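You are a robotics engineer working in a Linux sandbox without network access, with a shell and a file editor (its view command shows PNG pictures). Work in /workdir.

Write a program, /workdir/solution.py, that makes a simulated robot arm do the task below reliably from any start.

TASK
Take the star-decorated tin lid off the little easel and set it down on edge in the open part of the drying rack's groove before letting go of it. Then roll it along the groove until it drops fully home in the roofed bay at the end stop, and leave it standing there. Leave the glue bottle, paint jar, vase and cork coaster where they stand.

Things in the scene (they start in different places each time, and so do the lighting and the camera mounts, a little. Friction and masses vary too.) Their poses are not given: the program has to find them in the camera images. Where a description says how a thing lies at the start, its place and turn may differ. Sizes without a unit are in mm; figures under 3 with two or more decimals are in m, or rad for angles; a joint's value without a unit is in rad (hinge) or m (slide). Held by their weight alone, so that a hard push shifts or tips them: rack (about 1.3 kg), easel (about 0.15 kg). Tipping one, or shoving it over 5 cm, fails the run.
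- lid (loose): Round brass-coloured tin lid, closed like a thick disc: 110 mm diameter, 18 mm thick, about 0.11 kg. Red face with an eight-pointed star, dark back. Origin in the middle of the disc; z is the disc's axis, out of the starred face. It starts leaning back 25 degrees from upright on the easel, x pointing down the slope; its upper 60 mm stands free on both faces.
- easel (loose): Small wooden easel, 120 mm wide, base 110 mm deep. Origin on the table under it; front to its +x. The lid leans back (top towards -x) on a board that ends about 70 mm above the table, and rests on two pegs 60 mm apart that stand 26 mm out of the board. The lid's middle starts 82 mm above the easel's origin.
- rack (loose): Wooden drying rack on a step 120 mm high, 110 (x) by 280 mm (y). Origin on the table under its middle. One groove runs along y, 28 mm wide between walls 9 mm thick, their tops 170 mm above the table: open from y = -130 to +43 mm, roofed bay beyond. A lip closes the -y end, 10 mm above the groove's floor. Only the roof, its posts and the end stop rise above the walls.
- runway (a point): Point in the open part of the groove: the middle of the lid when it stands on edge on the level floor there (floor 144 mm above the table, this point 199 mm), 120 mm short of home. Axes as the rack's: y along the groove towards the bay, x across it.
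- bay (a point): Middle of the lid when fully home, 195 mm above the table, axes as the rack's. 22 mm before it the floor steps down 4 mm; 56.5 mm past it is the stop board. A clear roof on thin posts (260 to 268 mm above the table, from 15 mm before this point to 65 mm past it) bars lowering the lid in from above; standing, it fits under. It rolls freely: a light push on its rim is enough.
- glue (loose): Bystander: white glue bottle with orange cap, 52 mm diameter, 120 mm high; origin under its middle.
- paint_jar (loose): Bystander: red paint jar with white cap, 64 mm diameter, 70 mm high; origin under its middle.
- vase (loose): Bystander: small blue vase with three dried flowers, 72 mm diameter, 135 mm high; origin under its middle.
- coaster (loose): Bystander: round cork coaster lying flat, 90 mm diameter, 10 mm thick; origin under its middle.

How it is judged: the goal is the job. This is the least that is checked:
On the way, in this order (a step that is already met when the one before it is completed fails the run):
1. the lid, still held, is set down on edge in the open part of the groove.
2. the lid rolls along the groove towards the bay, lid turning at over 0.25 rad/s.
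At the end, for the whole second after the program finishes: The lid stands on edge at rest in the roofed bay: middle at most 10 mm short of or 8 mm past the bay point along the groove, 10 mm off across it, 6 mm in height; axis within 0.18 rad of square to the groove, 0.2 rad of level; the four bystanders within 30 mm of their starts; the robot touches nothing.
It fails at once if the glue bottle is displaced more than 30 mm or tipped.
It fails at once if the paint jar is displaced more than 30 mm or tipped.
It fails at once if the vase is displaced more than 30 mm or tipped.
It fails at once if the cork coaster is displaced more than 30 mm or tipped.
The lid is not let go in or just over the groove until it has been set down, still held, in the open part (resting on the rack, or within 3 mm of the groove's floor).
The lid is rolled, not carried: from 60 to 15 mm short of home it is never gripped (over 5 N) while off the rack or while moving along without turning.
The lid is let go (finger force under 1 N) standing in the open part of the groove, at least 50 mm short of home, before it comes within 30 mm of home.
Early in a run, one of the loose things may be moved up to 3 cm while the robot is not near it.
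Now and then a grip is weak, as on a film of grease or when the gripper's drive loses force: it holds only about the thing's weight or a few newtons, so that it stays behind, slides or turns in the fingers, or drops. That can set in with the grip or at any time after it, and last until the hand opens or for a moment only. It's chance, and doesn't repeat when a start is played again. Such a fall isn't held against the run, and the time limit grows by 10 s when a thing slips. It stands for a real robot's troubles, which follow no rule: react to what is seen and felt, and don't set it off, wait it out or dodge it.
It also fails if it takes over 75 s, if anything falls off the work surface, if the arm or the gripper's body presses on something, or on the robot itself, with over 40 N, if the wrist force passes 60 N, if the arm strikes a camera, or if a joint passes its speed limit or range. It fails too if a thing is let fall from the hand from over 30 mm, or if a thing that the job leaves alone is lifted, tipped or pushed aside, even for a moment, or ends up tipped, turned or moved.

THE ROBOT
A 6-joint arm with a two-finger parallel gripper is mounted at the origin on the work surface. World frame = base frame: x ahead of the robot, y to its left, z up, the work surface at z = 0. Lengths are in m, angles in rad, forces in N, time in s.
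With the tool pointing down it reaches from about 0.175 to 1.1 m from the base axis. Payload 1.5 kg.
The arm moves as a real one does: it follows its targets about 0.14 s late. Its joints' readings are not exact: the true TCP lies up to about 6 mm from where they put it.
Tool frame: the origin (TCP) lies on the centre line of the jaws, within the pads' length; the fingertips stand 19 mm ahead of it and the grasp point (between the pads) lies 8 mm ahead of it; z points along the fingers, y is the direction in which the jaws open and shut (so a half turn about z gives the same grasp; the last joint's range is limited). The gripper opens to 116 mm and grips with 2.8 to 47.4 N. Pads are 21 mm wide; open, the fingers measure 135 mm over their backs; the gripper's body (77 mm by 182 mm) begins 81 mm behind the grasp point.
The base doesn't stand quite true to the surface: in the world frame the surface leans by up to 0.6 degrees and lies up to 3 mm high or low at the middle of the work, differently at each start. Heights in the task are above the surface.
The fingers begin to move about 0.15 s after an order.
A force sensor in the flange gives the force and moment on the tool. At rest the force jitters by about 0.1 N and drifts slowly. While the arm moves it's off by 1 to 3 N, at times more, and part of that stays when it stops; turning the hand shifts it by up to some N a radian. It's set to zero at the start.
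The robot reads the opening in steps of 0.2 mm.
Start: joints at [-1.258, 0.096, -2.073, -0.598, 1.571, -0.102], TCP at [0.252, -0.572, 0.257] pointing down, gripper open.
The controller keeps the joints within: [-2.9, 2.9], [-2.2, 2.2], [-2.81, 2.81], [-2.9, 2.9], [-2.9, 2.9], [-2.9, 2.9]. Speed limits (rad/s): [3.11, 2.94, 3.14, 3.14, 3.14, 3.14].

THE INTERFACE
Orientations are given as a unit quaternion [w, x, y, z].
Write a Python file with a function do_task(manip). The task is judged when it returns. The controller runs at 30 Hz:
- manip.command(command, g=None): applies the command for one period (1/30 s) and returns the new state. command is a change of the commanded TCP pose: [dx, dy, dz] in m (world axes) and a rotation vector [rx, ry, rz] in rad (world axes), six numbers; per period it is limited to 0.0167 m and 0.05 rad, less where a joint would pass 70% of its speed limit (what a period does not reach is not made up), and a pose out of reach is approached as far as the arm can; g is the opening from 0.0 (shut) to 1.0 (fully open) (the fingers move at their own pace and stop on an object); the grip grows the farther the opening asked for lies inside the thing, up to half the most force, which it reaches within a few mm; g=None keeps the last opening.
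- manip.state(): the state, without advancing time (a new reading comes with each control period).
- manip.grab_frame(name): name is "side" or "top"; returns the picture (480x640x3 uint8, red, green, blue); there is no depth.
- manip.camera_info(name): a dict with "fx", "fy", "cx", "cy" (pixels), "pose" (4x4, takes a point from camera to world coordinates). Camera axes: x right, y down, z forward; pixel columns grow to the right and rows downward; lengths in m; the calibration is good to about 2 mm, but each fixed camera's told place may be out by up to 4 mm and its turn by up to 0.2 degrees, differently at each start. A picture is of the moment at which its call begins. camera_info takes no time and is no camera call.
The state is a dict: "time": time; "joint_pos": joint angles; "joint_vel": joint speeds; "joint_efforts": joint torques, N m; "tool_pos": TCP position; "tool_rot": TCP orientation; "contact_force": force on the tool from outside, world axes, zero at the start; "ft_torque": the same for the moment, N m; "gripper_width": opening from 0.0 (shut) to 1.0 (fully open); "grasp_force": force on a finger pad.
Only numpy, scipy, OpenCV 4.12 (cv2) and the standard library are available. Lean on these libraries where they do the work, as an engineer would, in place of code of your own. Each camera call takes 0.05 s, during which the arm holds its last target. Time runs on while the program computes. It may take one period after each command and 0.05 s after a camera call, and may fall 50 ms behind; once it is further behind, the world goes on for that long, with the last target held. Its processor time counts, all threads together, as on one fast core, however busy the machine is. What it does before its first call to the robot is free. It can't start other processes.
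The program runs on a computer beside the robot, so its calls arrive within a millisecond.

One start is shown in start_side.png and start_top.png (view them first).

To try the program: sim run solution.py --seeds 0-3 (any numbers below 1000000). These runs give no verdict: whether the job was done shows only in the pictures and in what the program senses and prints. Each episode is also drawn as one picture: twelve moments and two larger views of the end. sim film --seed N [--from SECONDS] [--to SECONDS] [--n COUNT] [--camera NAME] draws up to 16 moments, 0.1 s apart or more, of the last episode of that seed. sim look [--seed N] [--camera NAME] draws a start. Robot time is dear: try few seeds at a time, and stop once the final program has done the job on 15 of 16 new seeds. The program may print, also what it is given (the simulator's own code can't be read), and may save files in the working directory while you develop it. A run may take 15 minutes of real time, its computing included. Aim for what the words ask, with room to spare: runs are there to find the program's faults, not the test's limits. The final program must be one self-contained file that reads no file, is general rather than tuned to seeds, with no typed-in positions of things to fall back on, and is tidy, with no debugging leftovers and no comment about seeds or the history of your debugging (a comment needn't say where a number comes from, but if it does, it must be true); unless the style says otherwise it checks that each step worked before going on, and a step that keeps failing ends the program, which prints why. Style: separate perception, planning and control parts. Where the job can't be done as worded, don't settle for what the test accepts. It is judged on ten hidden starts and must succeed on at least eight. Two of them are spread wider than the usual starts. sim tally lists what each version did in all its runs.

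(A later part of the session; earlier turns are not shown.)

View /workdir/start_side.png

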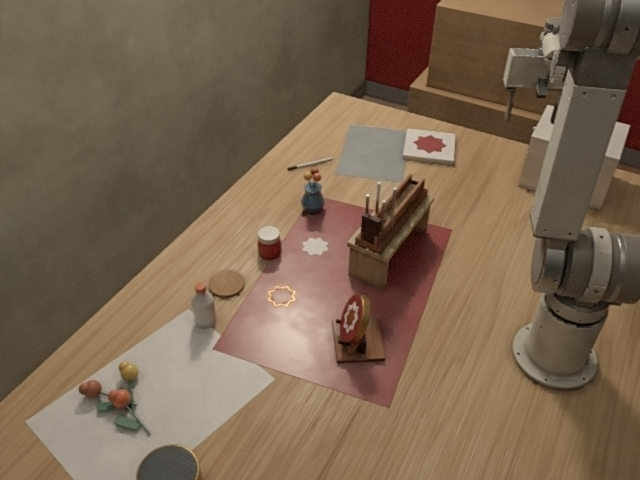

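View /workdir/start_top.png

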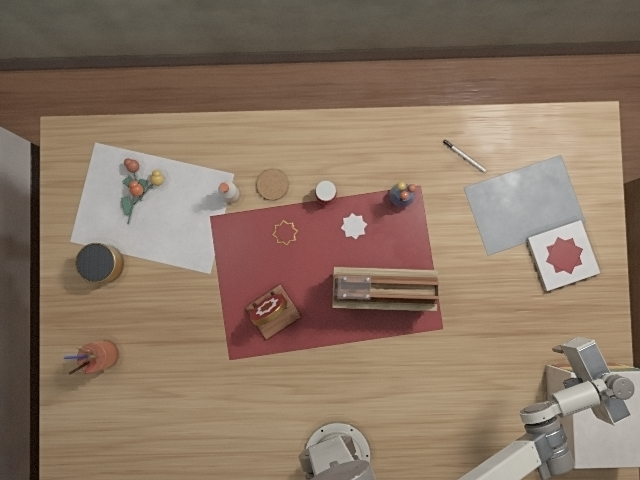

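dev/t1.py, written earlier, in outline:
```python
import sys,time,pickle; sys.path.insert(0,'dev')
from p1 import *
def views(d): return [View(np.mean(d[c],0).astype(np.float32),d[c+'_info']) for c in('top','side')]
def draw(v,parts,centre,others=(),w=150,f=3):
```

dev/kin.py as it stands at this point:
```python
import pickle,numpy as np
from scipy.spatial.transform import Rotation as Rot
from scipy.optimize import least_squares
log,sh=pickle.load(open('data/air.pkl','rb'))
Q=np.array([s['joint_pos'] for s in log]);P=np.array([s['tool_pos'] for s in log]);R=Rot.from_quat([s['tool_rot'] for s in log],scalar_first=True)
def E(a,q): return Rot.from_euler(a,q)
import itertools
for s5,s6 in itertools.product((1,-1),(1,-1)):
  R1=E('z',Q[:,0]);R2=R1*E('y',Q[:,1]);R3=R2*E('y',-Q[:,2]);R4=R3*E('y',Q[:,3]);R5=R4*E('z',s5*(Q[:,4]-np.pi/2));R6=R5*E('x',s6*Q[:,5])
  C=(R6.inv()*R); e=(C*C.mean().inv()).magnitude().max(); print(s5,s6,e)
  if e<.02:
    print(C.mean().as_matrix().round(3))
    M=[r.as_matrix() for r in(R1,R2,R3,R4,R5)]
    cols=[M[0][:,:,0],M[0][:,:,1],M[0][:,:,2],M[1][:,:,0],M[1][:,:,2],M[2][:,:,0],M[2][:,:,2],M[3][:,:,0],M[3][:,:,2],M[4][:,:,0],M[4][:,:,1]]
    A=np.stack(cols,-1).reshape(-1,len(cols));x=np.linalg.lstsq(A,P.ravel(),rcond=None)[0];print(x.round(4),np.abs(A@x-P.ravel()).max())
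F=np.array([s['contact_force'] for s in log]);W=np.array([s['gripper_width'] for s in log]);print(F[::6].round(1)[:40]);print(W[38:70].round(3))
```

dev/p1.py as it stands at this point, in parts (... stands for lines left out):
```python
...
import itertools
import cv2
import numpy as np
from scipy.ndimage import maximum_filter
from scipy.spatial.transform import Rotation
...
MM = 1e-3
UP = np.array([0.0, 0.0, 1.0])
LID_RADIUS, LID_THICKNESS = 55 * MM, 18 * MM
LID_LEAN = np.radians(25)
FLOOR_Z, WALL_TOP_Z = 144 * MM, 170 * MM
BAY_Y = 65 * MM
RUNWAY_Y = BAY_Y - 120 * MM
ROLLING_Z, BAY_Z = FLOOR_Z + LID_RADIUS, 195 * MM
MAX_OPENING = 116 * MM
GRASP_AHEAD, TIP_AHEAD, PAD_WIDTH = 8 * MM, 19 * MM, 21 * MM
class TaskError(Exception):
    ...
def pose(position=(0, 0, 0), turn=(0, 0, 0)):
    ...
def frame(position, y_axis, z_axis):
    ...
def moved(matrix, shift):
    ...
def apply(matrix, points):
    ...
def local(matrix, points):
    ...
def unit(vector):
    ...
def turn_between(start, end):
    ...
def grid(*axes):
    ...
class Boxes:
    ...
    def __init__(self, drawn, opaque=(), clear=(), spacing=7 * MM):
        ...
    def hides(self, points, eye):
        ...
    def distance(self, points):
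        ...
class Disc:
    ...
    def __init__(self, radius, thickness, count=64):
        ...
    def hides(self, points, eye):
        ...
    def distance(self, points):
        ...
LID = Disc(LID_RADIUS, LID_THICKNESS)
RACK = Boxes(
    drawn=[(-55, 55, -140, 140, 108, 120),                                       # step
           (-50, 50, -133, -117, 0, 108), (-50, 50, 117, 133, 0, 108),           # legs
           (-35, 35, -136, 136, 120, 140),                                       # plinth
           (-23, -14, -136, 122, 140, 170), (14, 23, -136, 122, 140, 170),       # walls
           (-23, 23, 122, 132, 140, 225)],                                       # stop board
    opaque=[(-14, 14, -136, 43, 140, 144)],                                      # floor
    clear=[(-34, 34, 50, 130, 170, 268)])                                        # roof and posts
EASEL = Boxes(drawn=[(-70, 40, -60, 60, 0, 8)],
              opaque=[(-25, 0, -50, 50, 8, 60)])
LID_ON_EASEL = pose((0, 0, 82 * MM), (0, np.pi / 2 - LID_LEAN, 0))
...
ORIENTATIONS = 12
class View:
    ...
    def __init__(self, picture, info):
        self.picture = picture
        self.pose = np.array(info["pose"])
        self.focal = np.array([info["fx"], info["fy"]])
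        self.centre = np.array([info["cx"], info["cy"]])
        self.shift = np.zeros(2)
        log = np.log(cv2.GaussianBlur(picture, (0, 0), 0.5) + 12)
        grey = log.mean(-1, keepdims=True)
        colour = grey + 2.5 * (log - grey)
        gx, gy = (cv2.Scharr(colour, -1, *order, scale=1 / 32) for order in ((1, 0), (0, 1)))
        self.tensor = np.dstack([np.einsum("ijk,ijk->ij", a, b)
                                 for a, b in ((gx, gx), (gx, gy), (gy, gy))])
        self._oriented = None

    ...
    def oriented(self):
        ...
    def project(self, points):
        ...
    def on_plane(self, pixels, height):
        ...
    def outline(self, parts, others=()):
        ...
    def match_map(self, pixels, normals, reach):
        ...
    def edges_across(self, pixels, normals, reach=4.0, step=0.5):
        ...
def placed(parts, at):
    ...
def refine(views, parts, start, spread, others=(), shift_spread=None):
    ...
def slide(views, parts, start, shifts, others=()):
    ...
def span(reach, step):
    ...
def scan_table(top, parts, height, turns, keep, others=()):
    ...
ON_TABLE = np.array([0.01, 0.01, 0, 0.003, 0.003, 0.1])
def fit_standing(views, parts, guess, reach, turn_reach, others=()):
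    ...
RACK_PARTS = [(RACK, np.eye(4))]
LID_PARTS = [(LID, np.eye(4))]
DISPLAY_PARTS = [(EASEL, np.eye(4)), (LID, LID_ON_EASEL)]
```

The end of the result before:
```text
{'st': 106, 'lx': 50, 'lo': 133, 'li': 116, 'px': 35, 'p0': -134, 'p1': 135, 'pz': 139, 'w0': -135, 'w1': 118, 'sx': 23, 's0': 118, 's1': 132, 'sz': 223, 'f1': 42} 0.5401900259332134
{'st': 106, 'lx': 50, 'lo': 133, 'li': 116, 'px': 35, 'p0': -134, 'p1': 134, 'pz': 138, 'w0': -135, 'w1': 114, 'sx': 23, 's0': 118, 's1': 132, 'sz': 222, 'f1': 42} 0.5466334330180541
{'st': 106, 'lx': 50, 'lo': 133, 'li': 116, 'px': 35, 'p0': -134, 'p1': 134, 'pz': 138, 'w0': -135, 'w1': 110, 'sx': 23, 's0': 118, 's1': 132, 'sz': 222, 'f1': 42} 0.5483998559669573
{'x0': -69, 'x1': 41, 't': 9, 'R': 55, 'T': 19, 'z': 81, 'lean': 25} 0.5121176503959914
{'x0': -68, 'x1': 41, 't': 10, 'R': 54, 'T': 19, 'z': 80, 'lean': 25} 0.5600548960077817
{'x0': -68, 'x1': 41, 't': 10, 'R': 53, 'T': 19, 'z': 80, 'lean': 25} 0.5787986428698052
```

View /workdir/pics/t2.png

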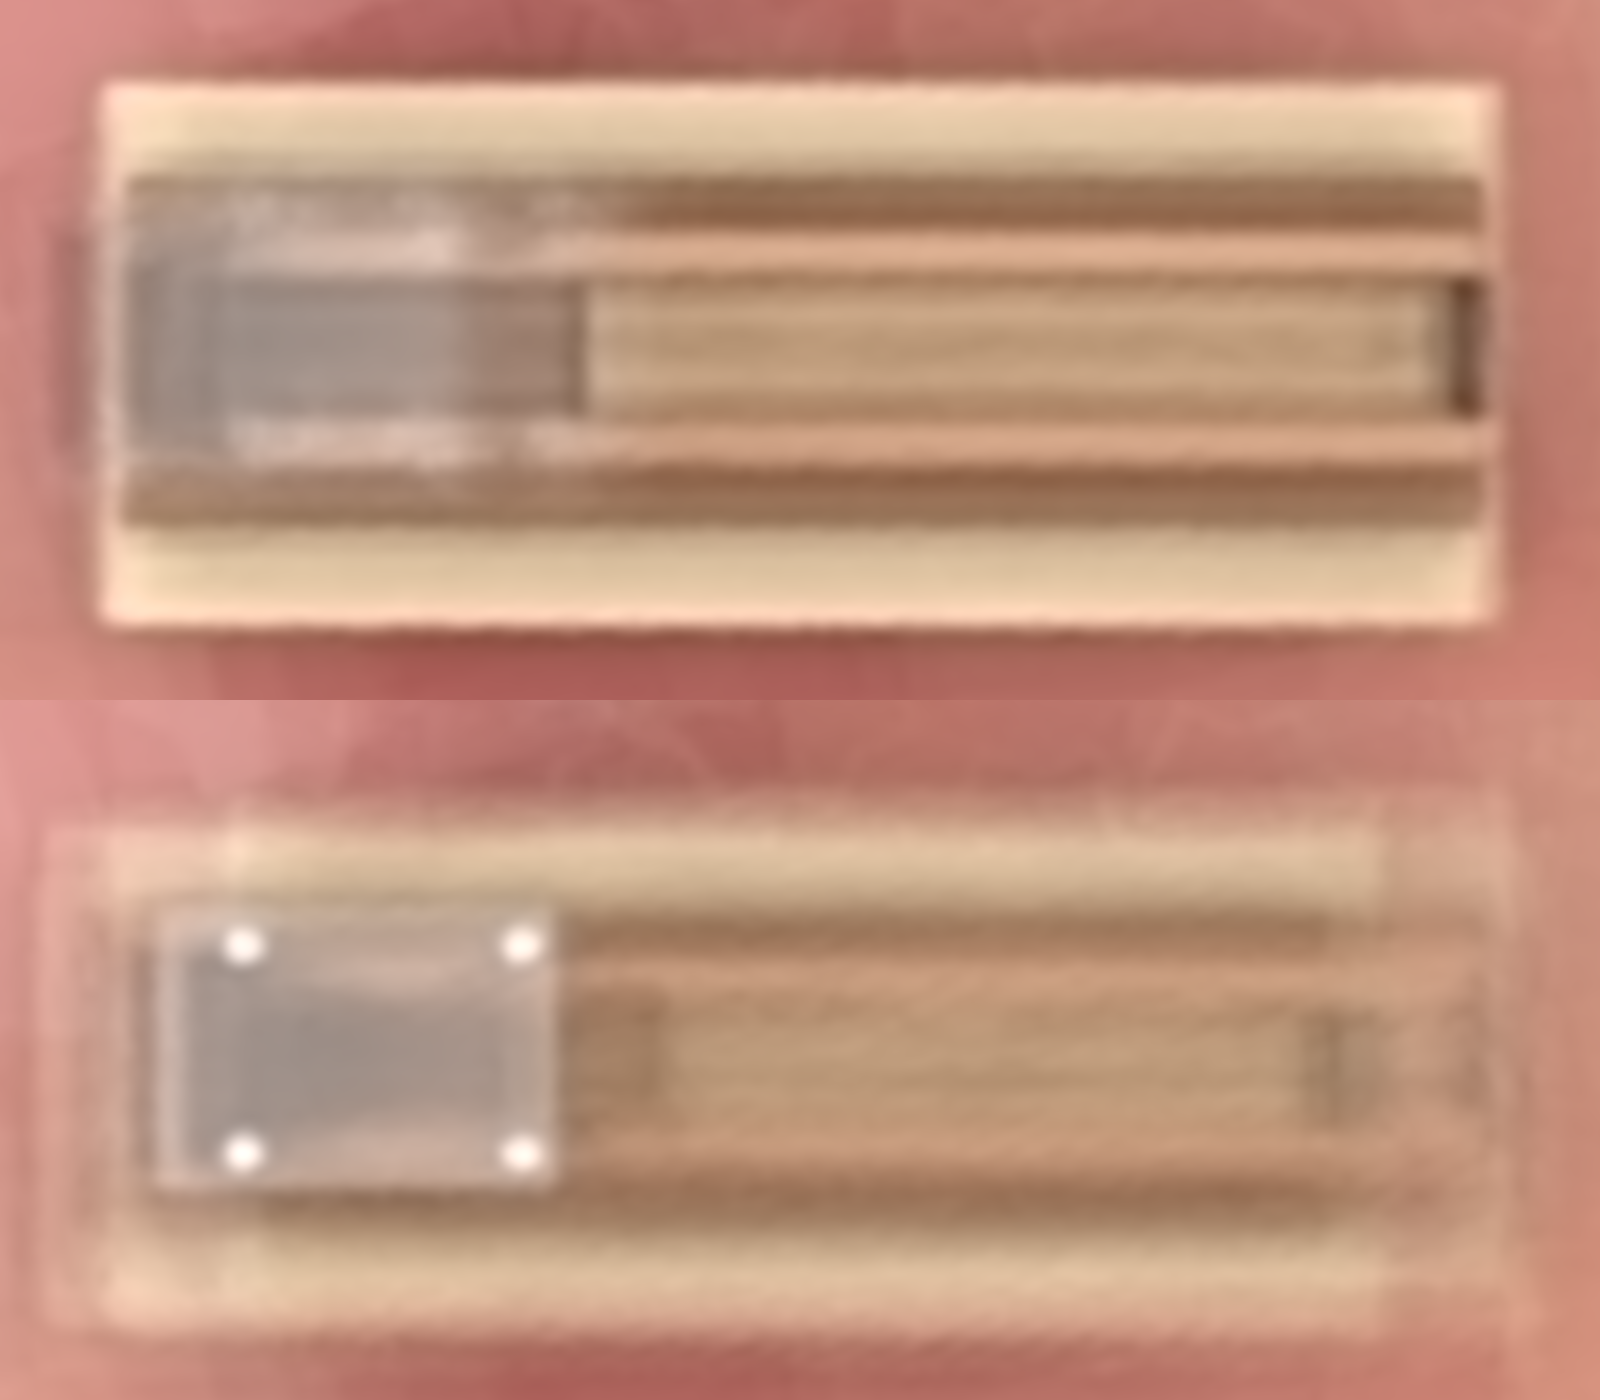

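```bash
cd /workdir; cat > dev/t3.py <<'E'
import sys,time,pickle; sys.path.insert(0,'dev')
from t1 import *
log,sh=pickle.load(open('data/air.pkl','rb'));sh=sh[1:]
VV=[views(d) for d in sh]
def tp(s):
    T=np.eye(4);T[:3,:3]=Rotation.from_quat(s['tool_rot'],scalar_first=True).as_matrix();T[:3,3]=s['tool_pos'];return T
for V in VV:V[1].shift=np.array([2.5,1.5])
def mk(g,w):
    h=w*58
    return [(Boxes([(-g['x'],g['x'],-g['y'],g['y'],g['z0'],g['z1']),(-10.5,10.5,h,h+9.5,-65,19),(-10.5,10.5,-h-9.5,-h,-65,19)],[(-65,-25,-14,14,-95,-65)]),np.eye(4))]
p=dict(x=30,y=90,z0=-165,z1=-75)
W=[d['state']['gripper_width'] for d in sh];A=[tp(d['state']) for d in sh]
for it in range(4):
    B=[]
    for V,a,w in zip(VV,A,W):
        b,_=slide(V,mk(p,w),a,grid(*[span(.012,.0015)]*3));b,q=refine(V,mk(p,w),b,[.01]*3+[.001]*3);B.append(b)
        if it==3:print(((b-a)[:3,3]*1000).round(1),q.round(2))
    def sc(p):
        t=0
        for V,b,w in zip(VV,B,W):
          for v in V:
            _,px,n=v.outline(placed(mk(p,w),b));o,ww=v.edges_across(px,n);t+=(ww*np.exp(-.5*(o/.6)**2)).max(1).mean()
        return t/14
    for n in p:
        ds=[-8,-6,-4,-2,-1,0,1,2,4,6,8];v=[sc({**p,n:p[n]+d}) for d in ds];p[n]+=ds[np.argmax(v)]
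    print(p,max(v))
sheet([draw(V[k],placed(mk(p,w),b),apply(b,[0,0,-.08]))[:450,:450] for V,b,w in zip(VV,B,W) for k in(0,1)],4,'t3.png')
E
OMP_NUM_THREADS=1 python3 dev/t3.py
```

View /workdir/pics/t3.png

```text
{'x': 30, 'y': 90, 'z0': -165, 'z1': -75} 0.35708471422163485
{'x': 30, 'y': 90, 'z0': -165, 'z1': -75} 0.35708471422163485
{'x': 30, 'y': 90, 'z0': -165, 'z1': -75} 0.35708471422163485
[ 4.9 -4.8 11.7] [0.23 0.41]
[-0.9 -8.5  9.4] [0.29 0.39]
[-6.6 -0.  10.1] [0.26 0.33]
[-2.2 10.6  6.7] [0.33 0.33]
[  8.5 -12.2   6. ] [0.36 0.38]
[7.1 5.5 1.1] [0.32 0.24]
[-13.    1.2   8.1] [0.47 0.37]
{'x': 30, 'y': 90, 'z0': -165, 'z1': -75} 0.35708471422163485
```

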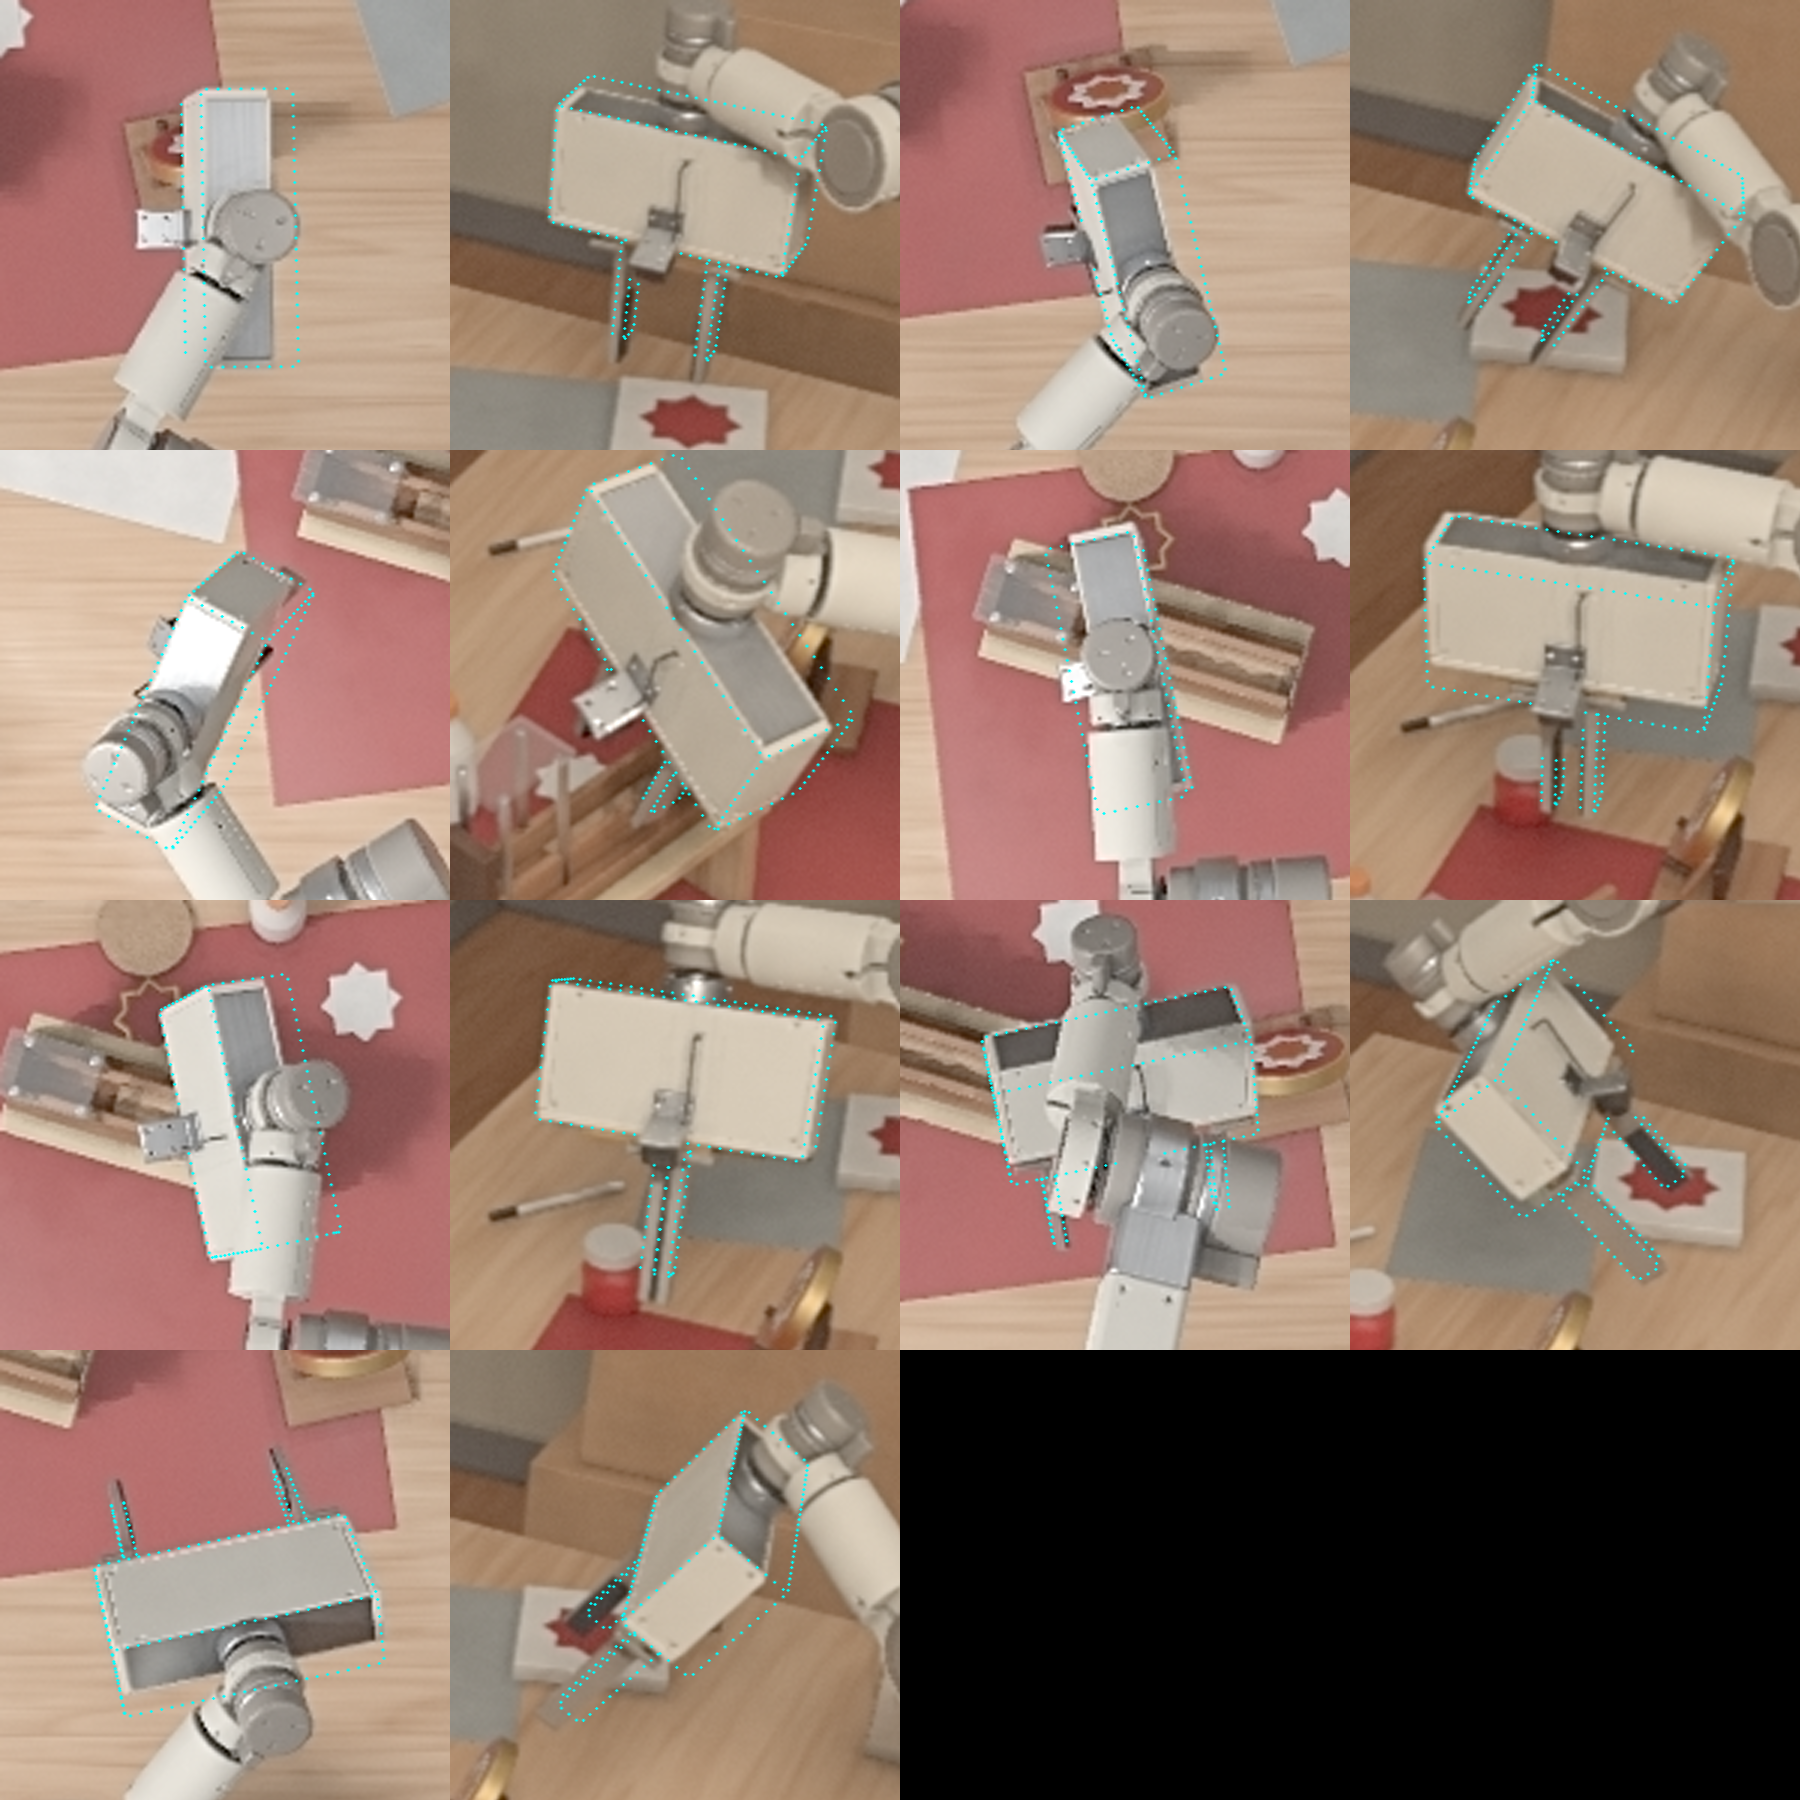

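```bash
cd /workdir; cat >> dev/p1.py <<'E'

def link_frames(q):
    """Frames of the upper arm, forearm, wrist link and tool for the joint angles."""
    shoulder = pose(turn=UP * q[0]) @ pose((0, 0.0639, 0.287), (0, q[1], 0))
    elbow = shoulder @ pose((0, 0, 0.4728), (0, -q[2], 0))
    wrist = elbow @ pose((0, 0, 0.4937), (0, q[3], 0))
    tool = (wrist @ pose((0, 0, 0.1685), (0, 0, q[4] - np.pi / 2)) @ pose((0.2223, 0, 0), (q[5], 0, 0))
            @ frame((0, 0, 0), (0, -1, 0), (1, 0, 0)))
    return shoulder, elbow, wrist, tool
FOREARM = Boxes([], [(-40, 40, -100, -20, 0, 450), (-48, 48, -125, -15, 445, 540)])
WRIST = Boxes([], [(-42, 42, -18, 18, -42, 42), (-30, 30, -30, 30, 42, 195)])
FLANGE = Boxes([], [(-26, 26, -26, 26, -270, -166)])
E
python3 - <<'E'
s=open('/workdir/dev/t3.py').read()
s=s.replace("p=dict(x=30,y=90,z0=-165,z1=-75)","p=dict(x=21,y=90,z0=-160,z1=-73)\nO=[list(zip((FOREARM,WRIST,FLANGE),link_frames(d['state']['joint_pos'])[1:])) for d in sh]")
s=s.replace("for V,a,w in zip(VV,A,W)","for V,a,w,o in zip(VV,A,W,O)").replace("*3));b,q=refine(V,mk(p,w),b,[.01]*3+[.001]*3)","*3),o);b,q=refine(V,mk(p,w),b,[.01]*3+[.001]*3,o)")
s=s.replace("for V,b,w in zip(VV,B,W)","for V,b,w,oo in zip(VV,B,W,O)").replace("v.outline(placed(mk(p,w),b))","v.outline(placed(mk(p,w),b),oo)").replace("[0,0,-.08]))","[0,0,-.08]),oo)").replace("-65,-25,-14,14","-56,-20,-14,14")
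open('/workdir/dev/t3.py','w').write(s)
E
OMP_NUM_THREADS=1 python3 dev/t3.py
```

View /workdir/pics/t3.png

```text
{'x': 21, 'y': 91, 'z0': -161, 'z1': -73} 0.5094529832507692
{'x': 21, 'y': 91, 'z0': -162, 'z1': -73} 0.5378931832983576
{'x': 22, 'y': 91, 'z0': -163, 'z1': -73} 0.5415280427958759
[ 4.7  2.2 13.2] [0.53 0.55]
[-3.5 -0.5 11.9] [0.47 0.57]
[-6.6  8.6 14.5] [0.5  0.49]
[ 3.3  2.8 14.1] [0.46 0.55]
[ 6.1 -6.  11.2] [0.64 0.45]
[17.3  6.   8.9] [0.52 0.53]
[-7.7  1.7 14.2] [0.56 0.54]
{'x': 22, 'y': 91, 'z0': -163, 'z1': -73} 0.5795963880268954
```

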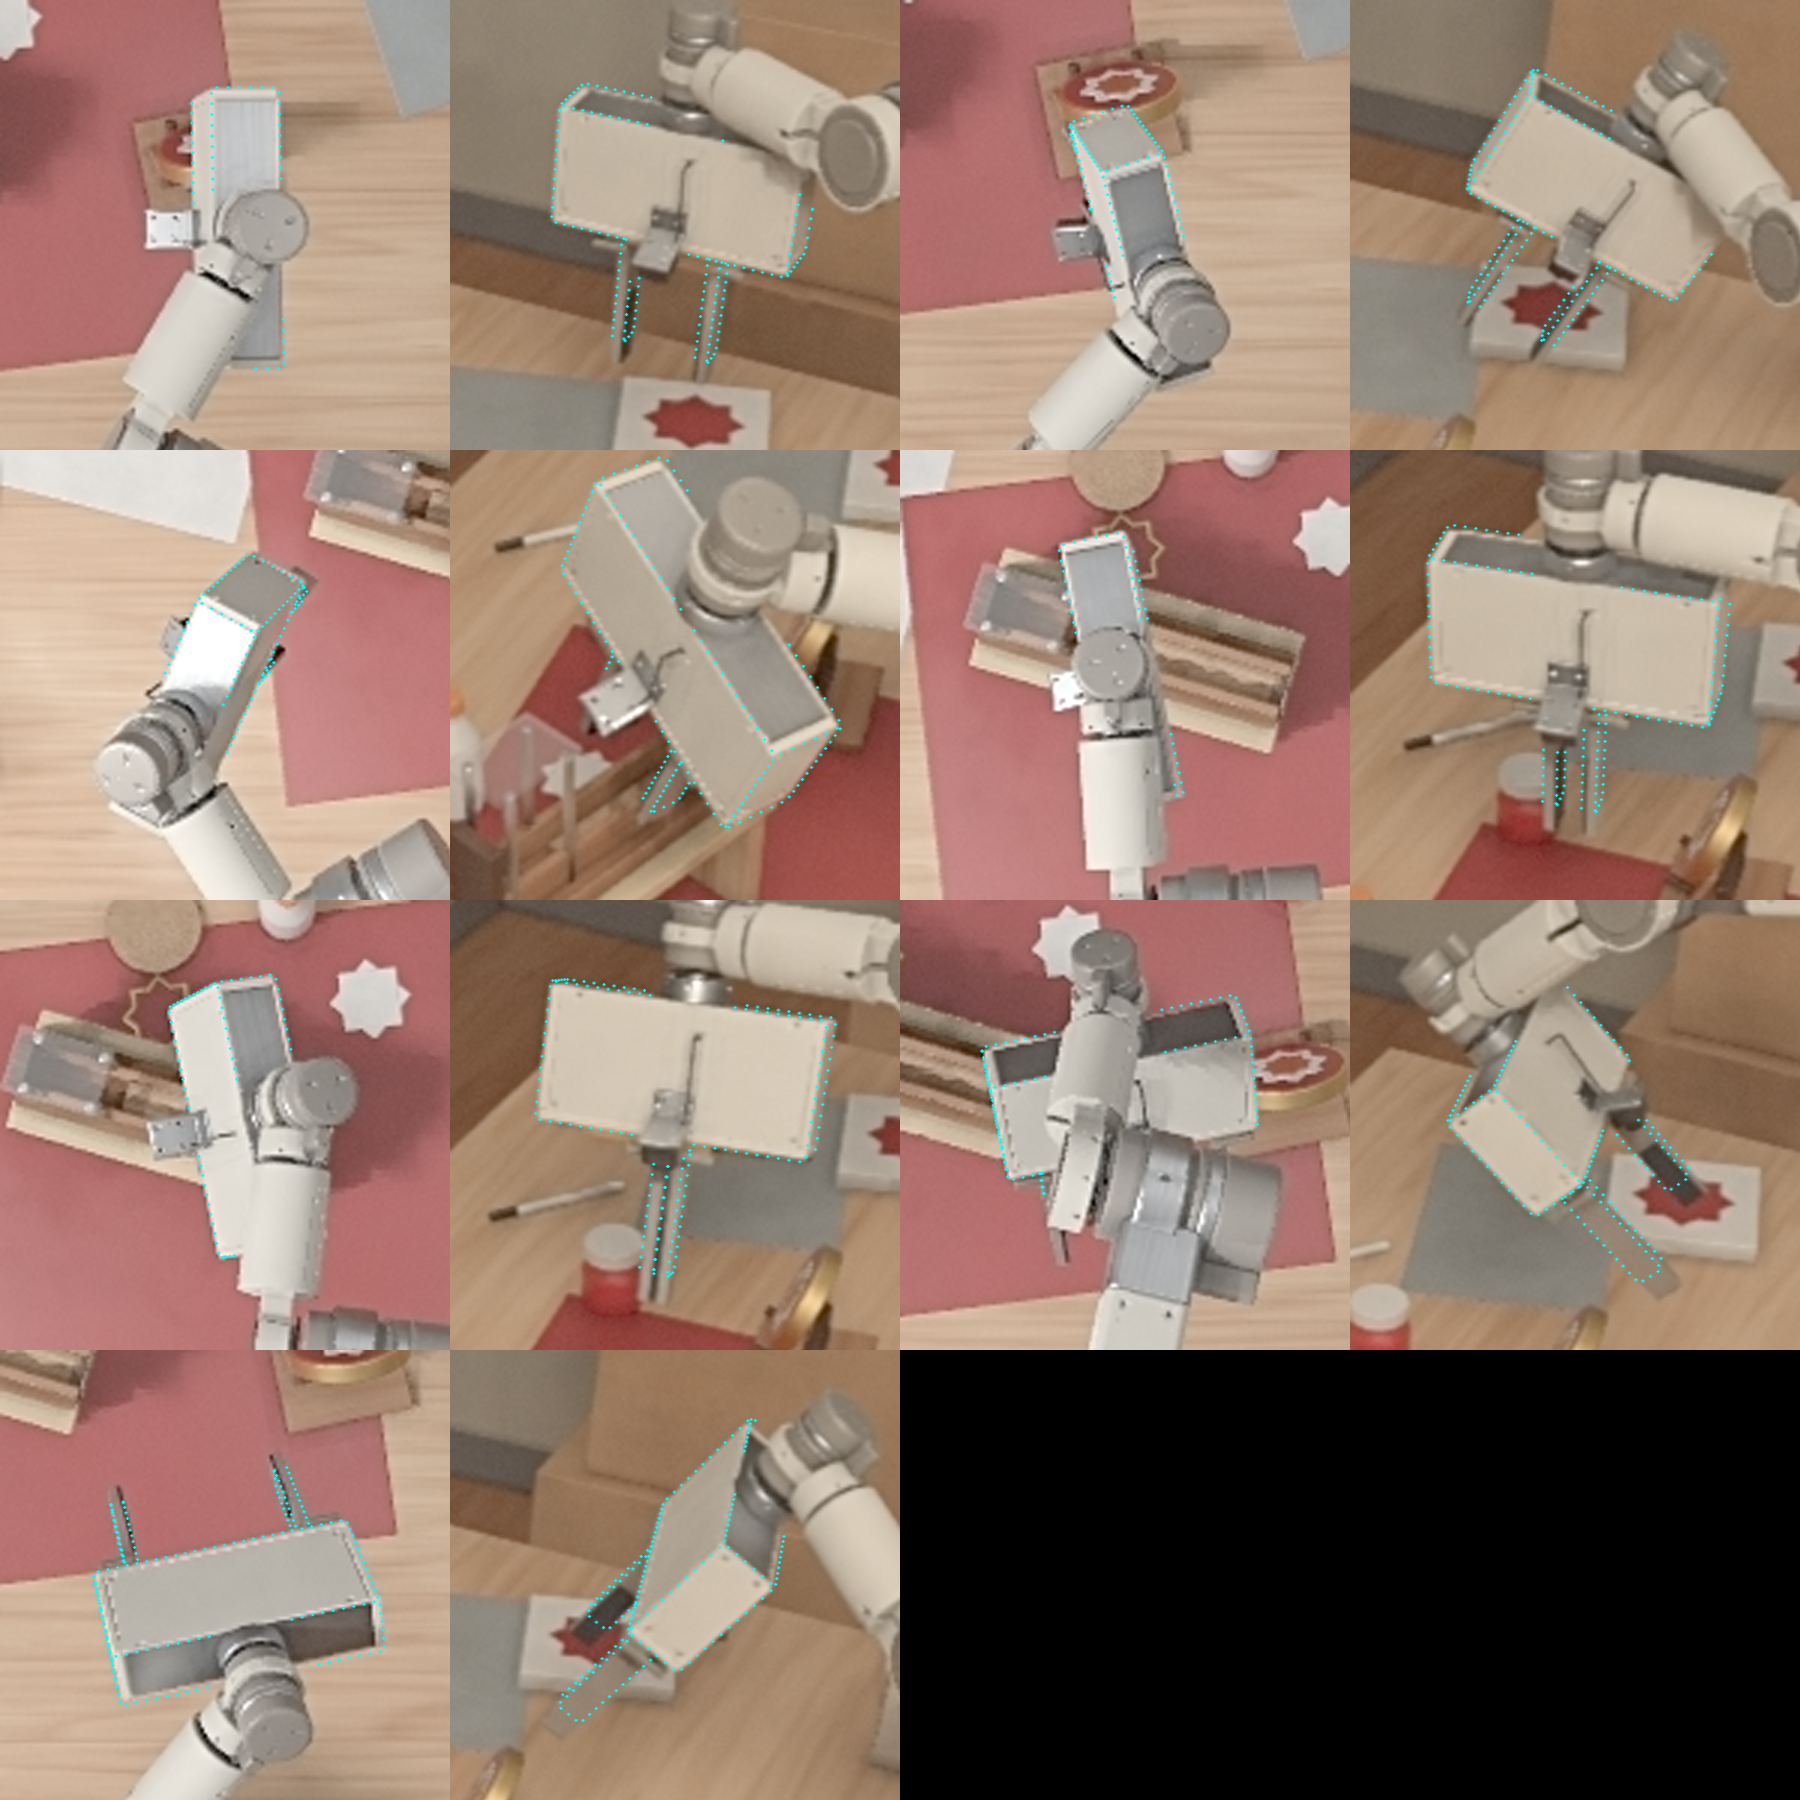

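```bash
cd /workdir; sed -i "s/p=dict(x=21,y=90,z0=-160,z1=-73)/p=dict(x=21,y=89,z0=-179,z1=-90)/; s/-95,-65/-110,-73/; s/,-65,19/,-75,19/g" dev/t3.py; cat >> dev/t3.py <<'E'
M=np.vstack([np.c_[np.eye(3),a[:3,:3]] for a in A]);y=np.concatenate([(b-a)[:3,3] for a,b in zip(A,B)])*1000
x=np.linalg.lstsq(M,y,rcond=None)[0];print(x.round(1),(M@x-y).round(1))
E
OMP_NUM_THREADS=1 python3 dev/t3.py
```

View /workdir/pics/t3.png

```text
{'x': 21, 'y': 89, 'z0': -179, 'z1': -89} 0.5236077215883308
{'x': 21, 'y': 89, 'z0': -179, 'z1': -89} 0.5273757050076358
{'x': 21, 'y': 89, 'z0': -179, 'z1': -89} 0.5273757050076358
[ 5.   1.7 -3.3] [0.41 0.51]
[ 4.1  2.7 -1.9] [0.43 0.47]
[-0.8  5.1 -1.5] [0.47 0.49]
[ 1.4  3.  -1.9] [0.43 0.49]
[ 6.2  1.5 -3.2] [0.52 0.5 ]
[ 4.8  5.9 -1.1] [0.44 0.48]
[1.6 5.4 1. ] [0.53 0.5 ]
{'x': 21, 'y': 89, 'z0': -179, 'z1': -89} 0.5273757050076358
[ 2.4  4.6 -4.1  1.8 -0.9 -2.7] [-1.7  1.1  2.  -1.4  0.1  0.6  2.1 -1.9  0.3  2.3  0.   0.5 -2.4  0.5
  0.8  0.6  0.2 -2.4  0.6  0.1 -1.8]
```

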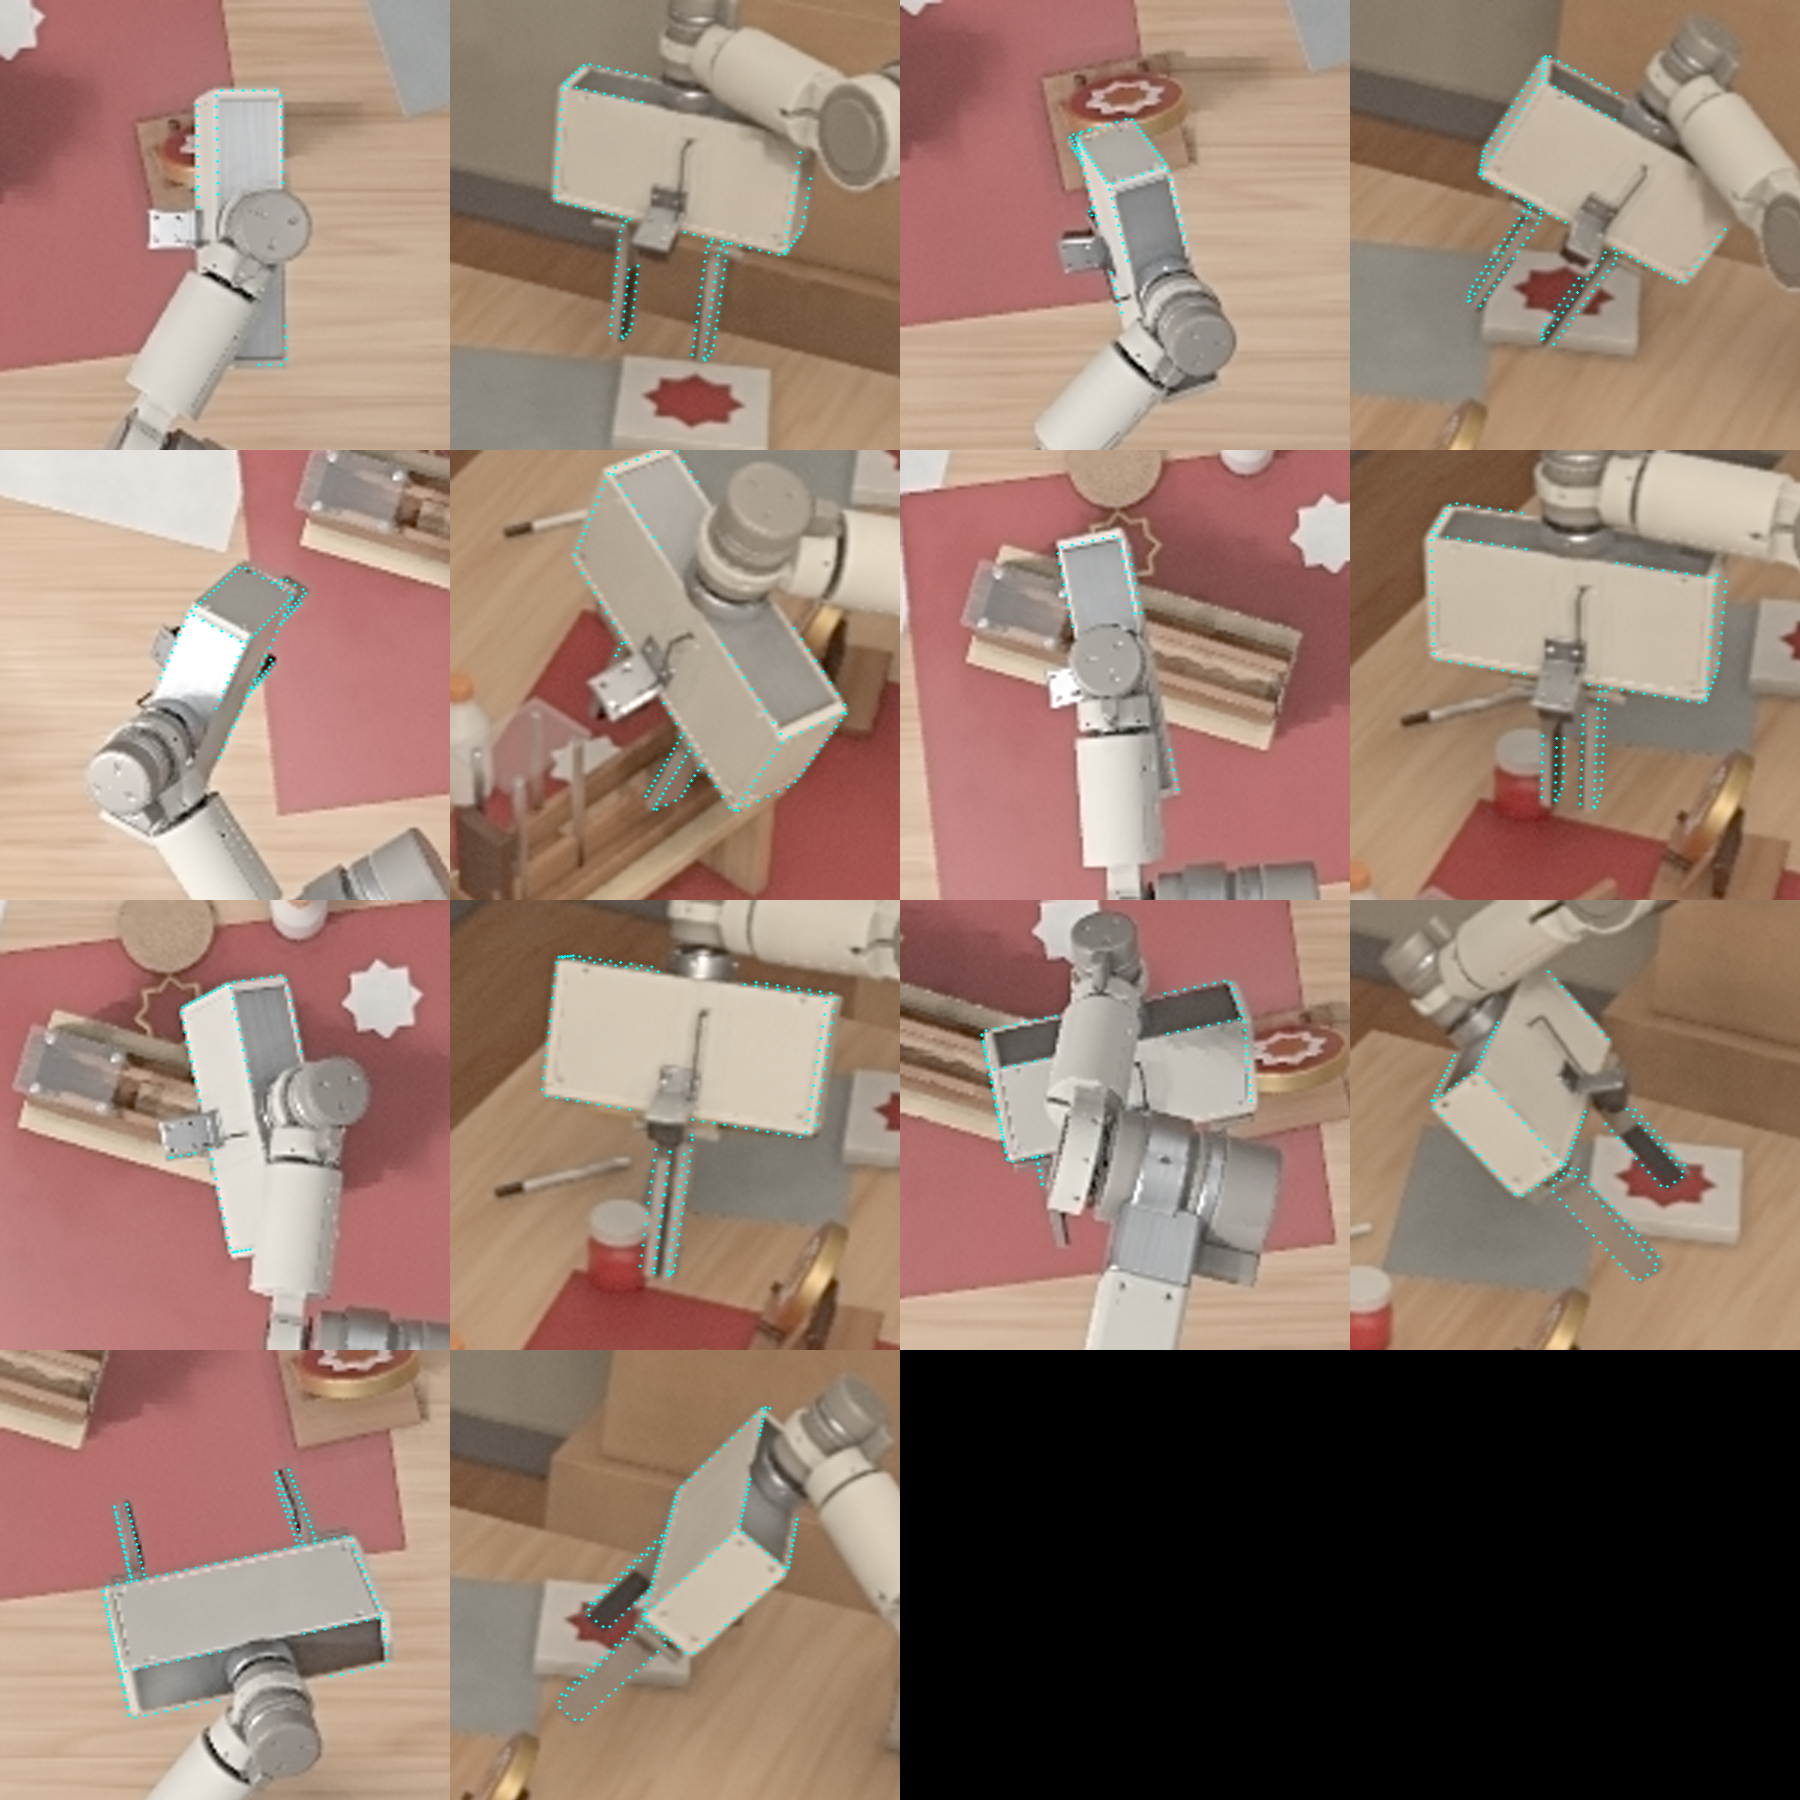

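```bash
cd /workdir; python3 - <<'E'
s=open('/workdir/dev/p1.py').read()
a=s.index("        log = np.log(");b=s.index("        self.tensor =")
s=s[:a]+'''        grey = cv2.cvtColor(picture, cv2.COLOR_RGB2GRAY)[..., None]
        colour = cv2.GaussianBlur(grey + 2.5 * (picture - grey), (0, 0), 0.5)
        light = cv2.GaussianBlur(grey, (0, 0), 3)[..., None] + 12
        gx, gy = (cv2.Scharr(colour, -1, *order, scale=1 / 32) / light for order in ((1, 0), (0, 1)))
'''+s[b:]
open('/workdir/dev/p1.py','w').write(s)
E
cat > dev/t4.py <<'E'
exec(open('dev/t3.py').read().split('for it in range(4)')[0])
def ev(p,show=False):
    t=0;B=[]
    for V,a,w,o in zip(VV,A,W,O):
        b,q=refine(V,mk(p,w),moved(a,[.003,.003,-.002]),[.01]*3+[.001]*3,o);t+=q.mean()/7;B.append(b)
        if show:print(((b-a)[:3,3]*1000).round(1),q.round(2))
    return t
for it in range(3):
    for n in p:
        ds=[-4,-3,-2,-1,0,1,2,3,4];v=[ev({**p,n:p[n]+d}) for d in ds];p[n]+=ds[np.argmax(v)];print(n,np.round(v,2))
    print(p)
ev(p,True)
E
OMP_NUM_THREADS=1 python3 dev/t4.py
```

```text
x [0.42 0.44 0.46 0.47 0.49 0.49 0.47 0.44 0.43]
y [0.45 0.45 0.46 0.48 0.49 0.51 0.53 0.5  0.45]
z0 [0.5  0.5  0.51 0.53 0.53 0.53 0.52 0.5  0.49]
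z1 [0.5  0.51 0.52 0.53 0.53 0.53 0.52 0.5  0.5 ]
{'x': 22, 'y': 91, 'z0': -179, 'z1': -90}
x [0.48 0.5  0.5  0.53 0.53 0.5  0.46 0.45 0.44]
y [0.45 0.48 0.49 0.51 0.53 0.51 0.46 0.46 0.45]
z0 [0.51 0.52 0.53 0.53 0.53 0.53 0.52 0.51 0.51]
z1 [0.5  0.52 0.52 0.53 0.53 0.53 0.53 0.51 0.51]
{'x': 21, 'y': 91, 'z0': -179, 'z1': -90}
x [0.45 0.48 0.5  0.5  0.53 0.53 0.5  0.46 0.45]
y [0.45 0.48 0.49 0.51 0.53 0.51 0.46 0.46 0.45]
z0 [0.51 0.52 0.53 0.53 0.53 0.53 0.52 0.51 0.51]
z1 [0.5  0.52 0.52 0.53 0.53 0.53 0.53 0.51 0.51]
{'x': 21, 'y': 91, 'z0': -179, 'z1': -90}
[ 4.9  1.8 -3.7] [0.47 0.58]
[ 3.   2.6 -2.7] [0.47 0.56]
[ 0.9  3.9 -2. ] [0.49 0.53]
[ 3.   3.5 -2.3] [0.53 0.59]
[ 4.4  1.6 -3.7] [0.61 0.5 ]
[ 5.1  3.6 -2.6] [0.51 0.53]
[2.1 3.6 0.1] [0.57 0.53]
```

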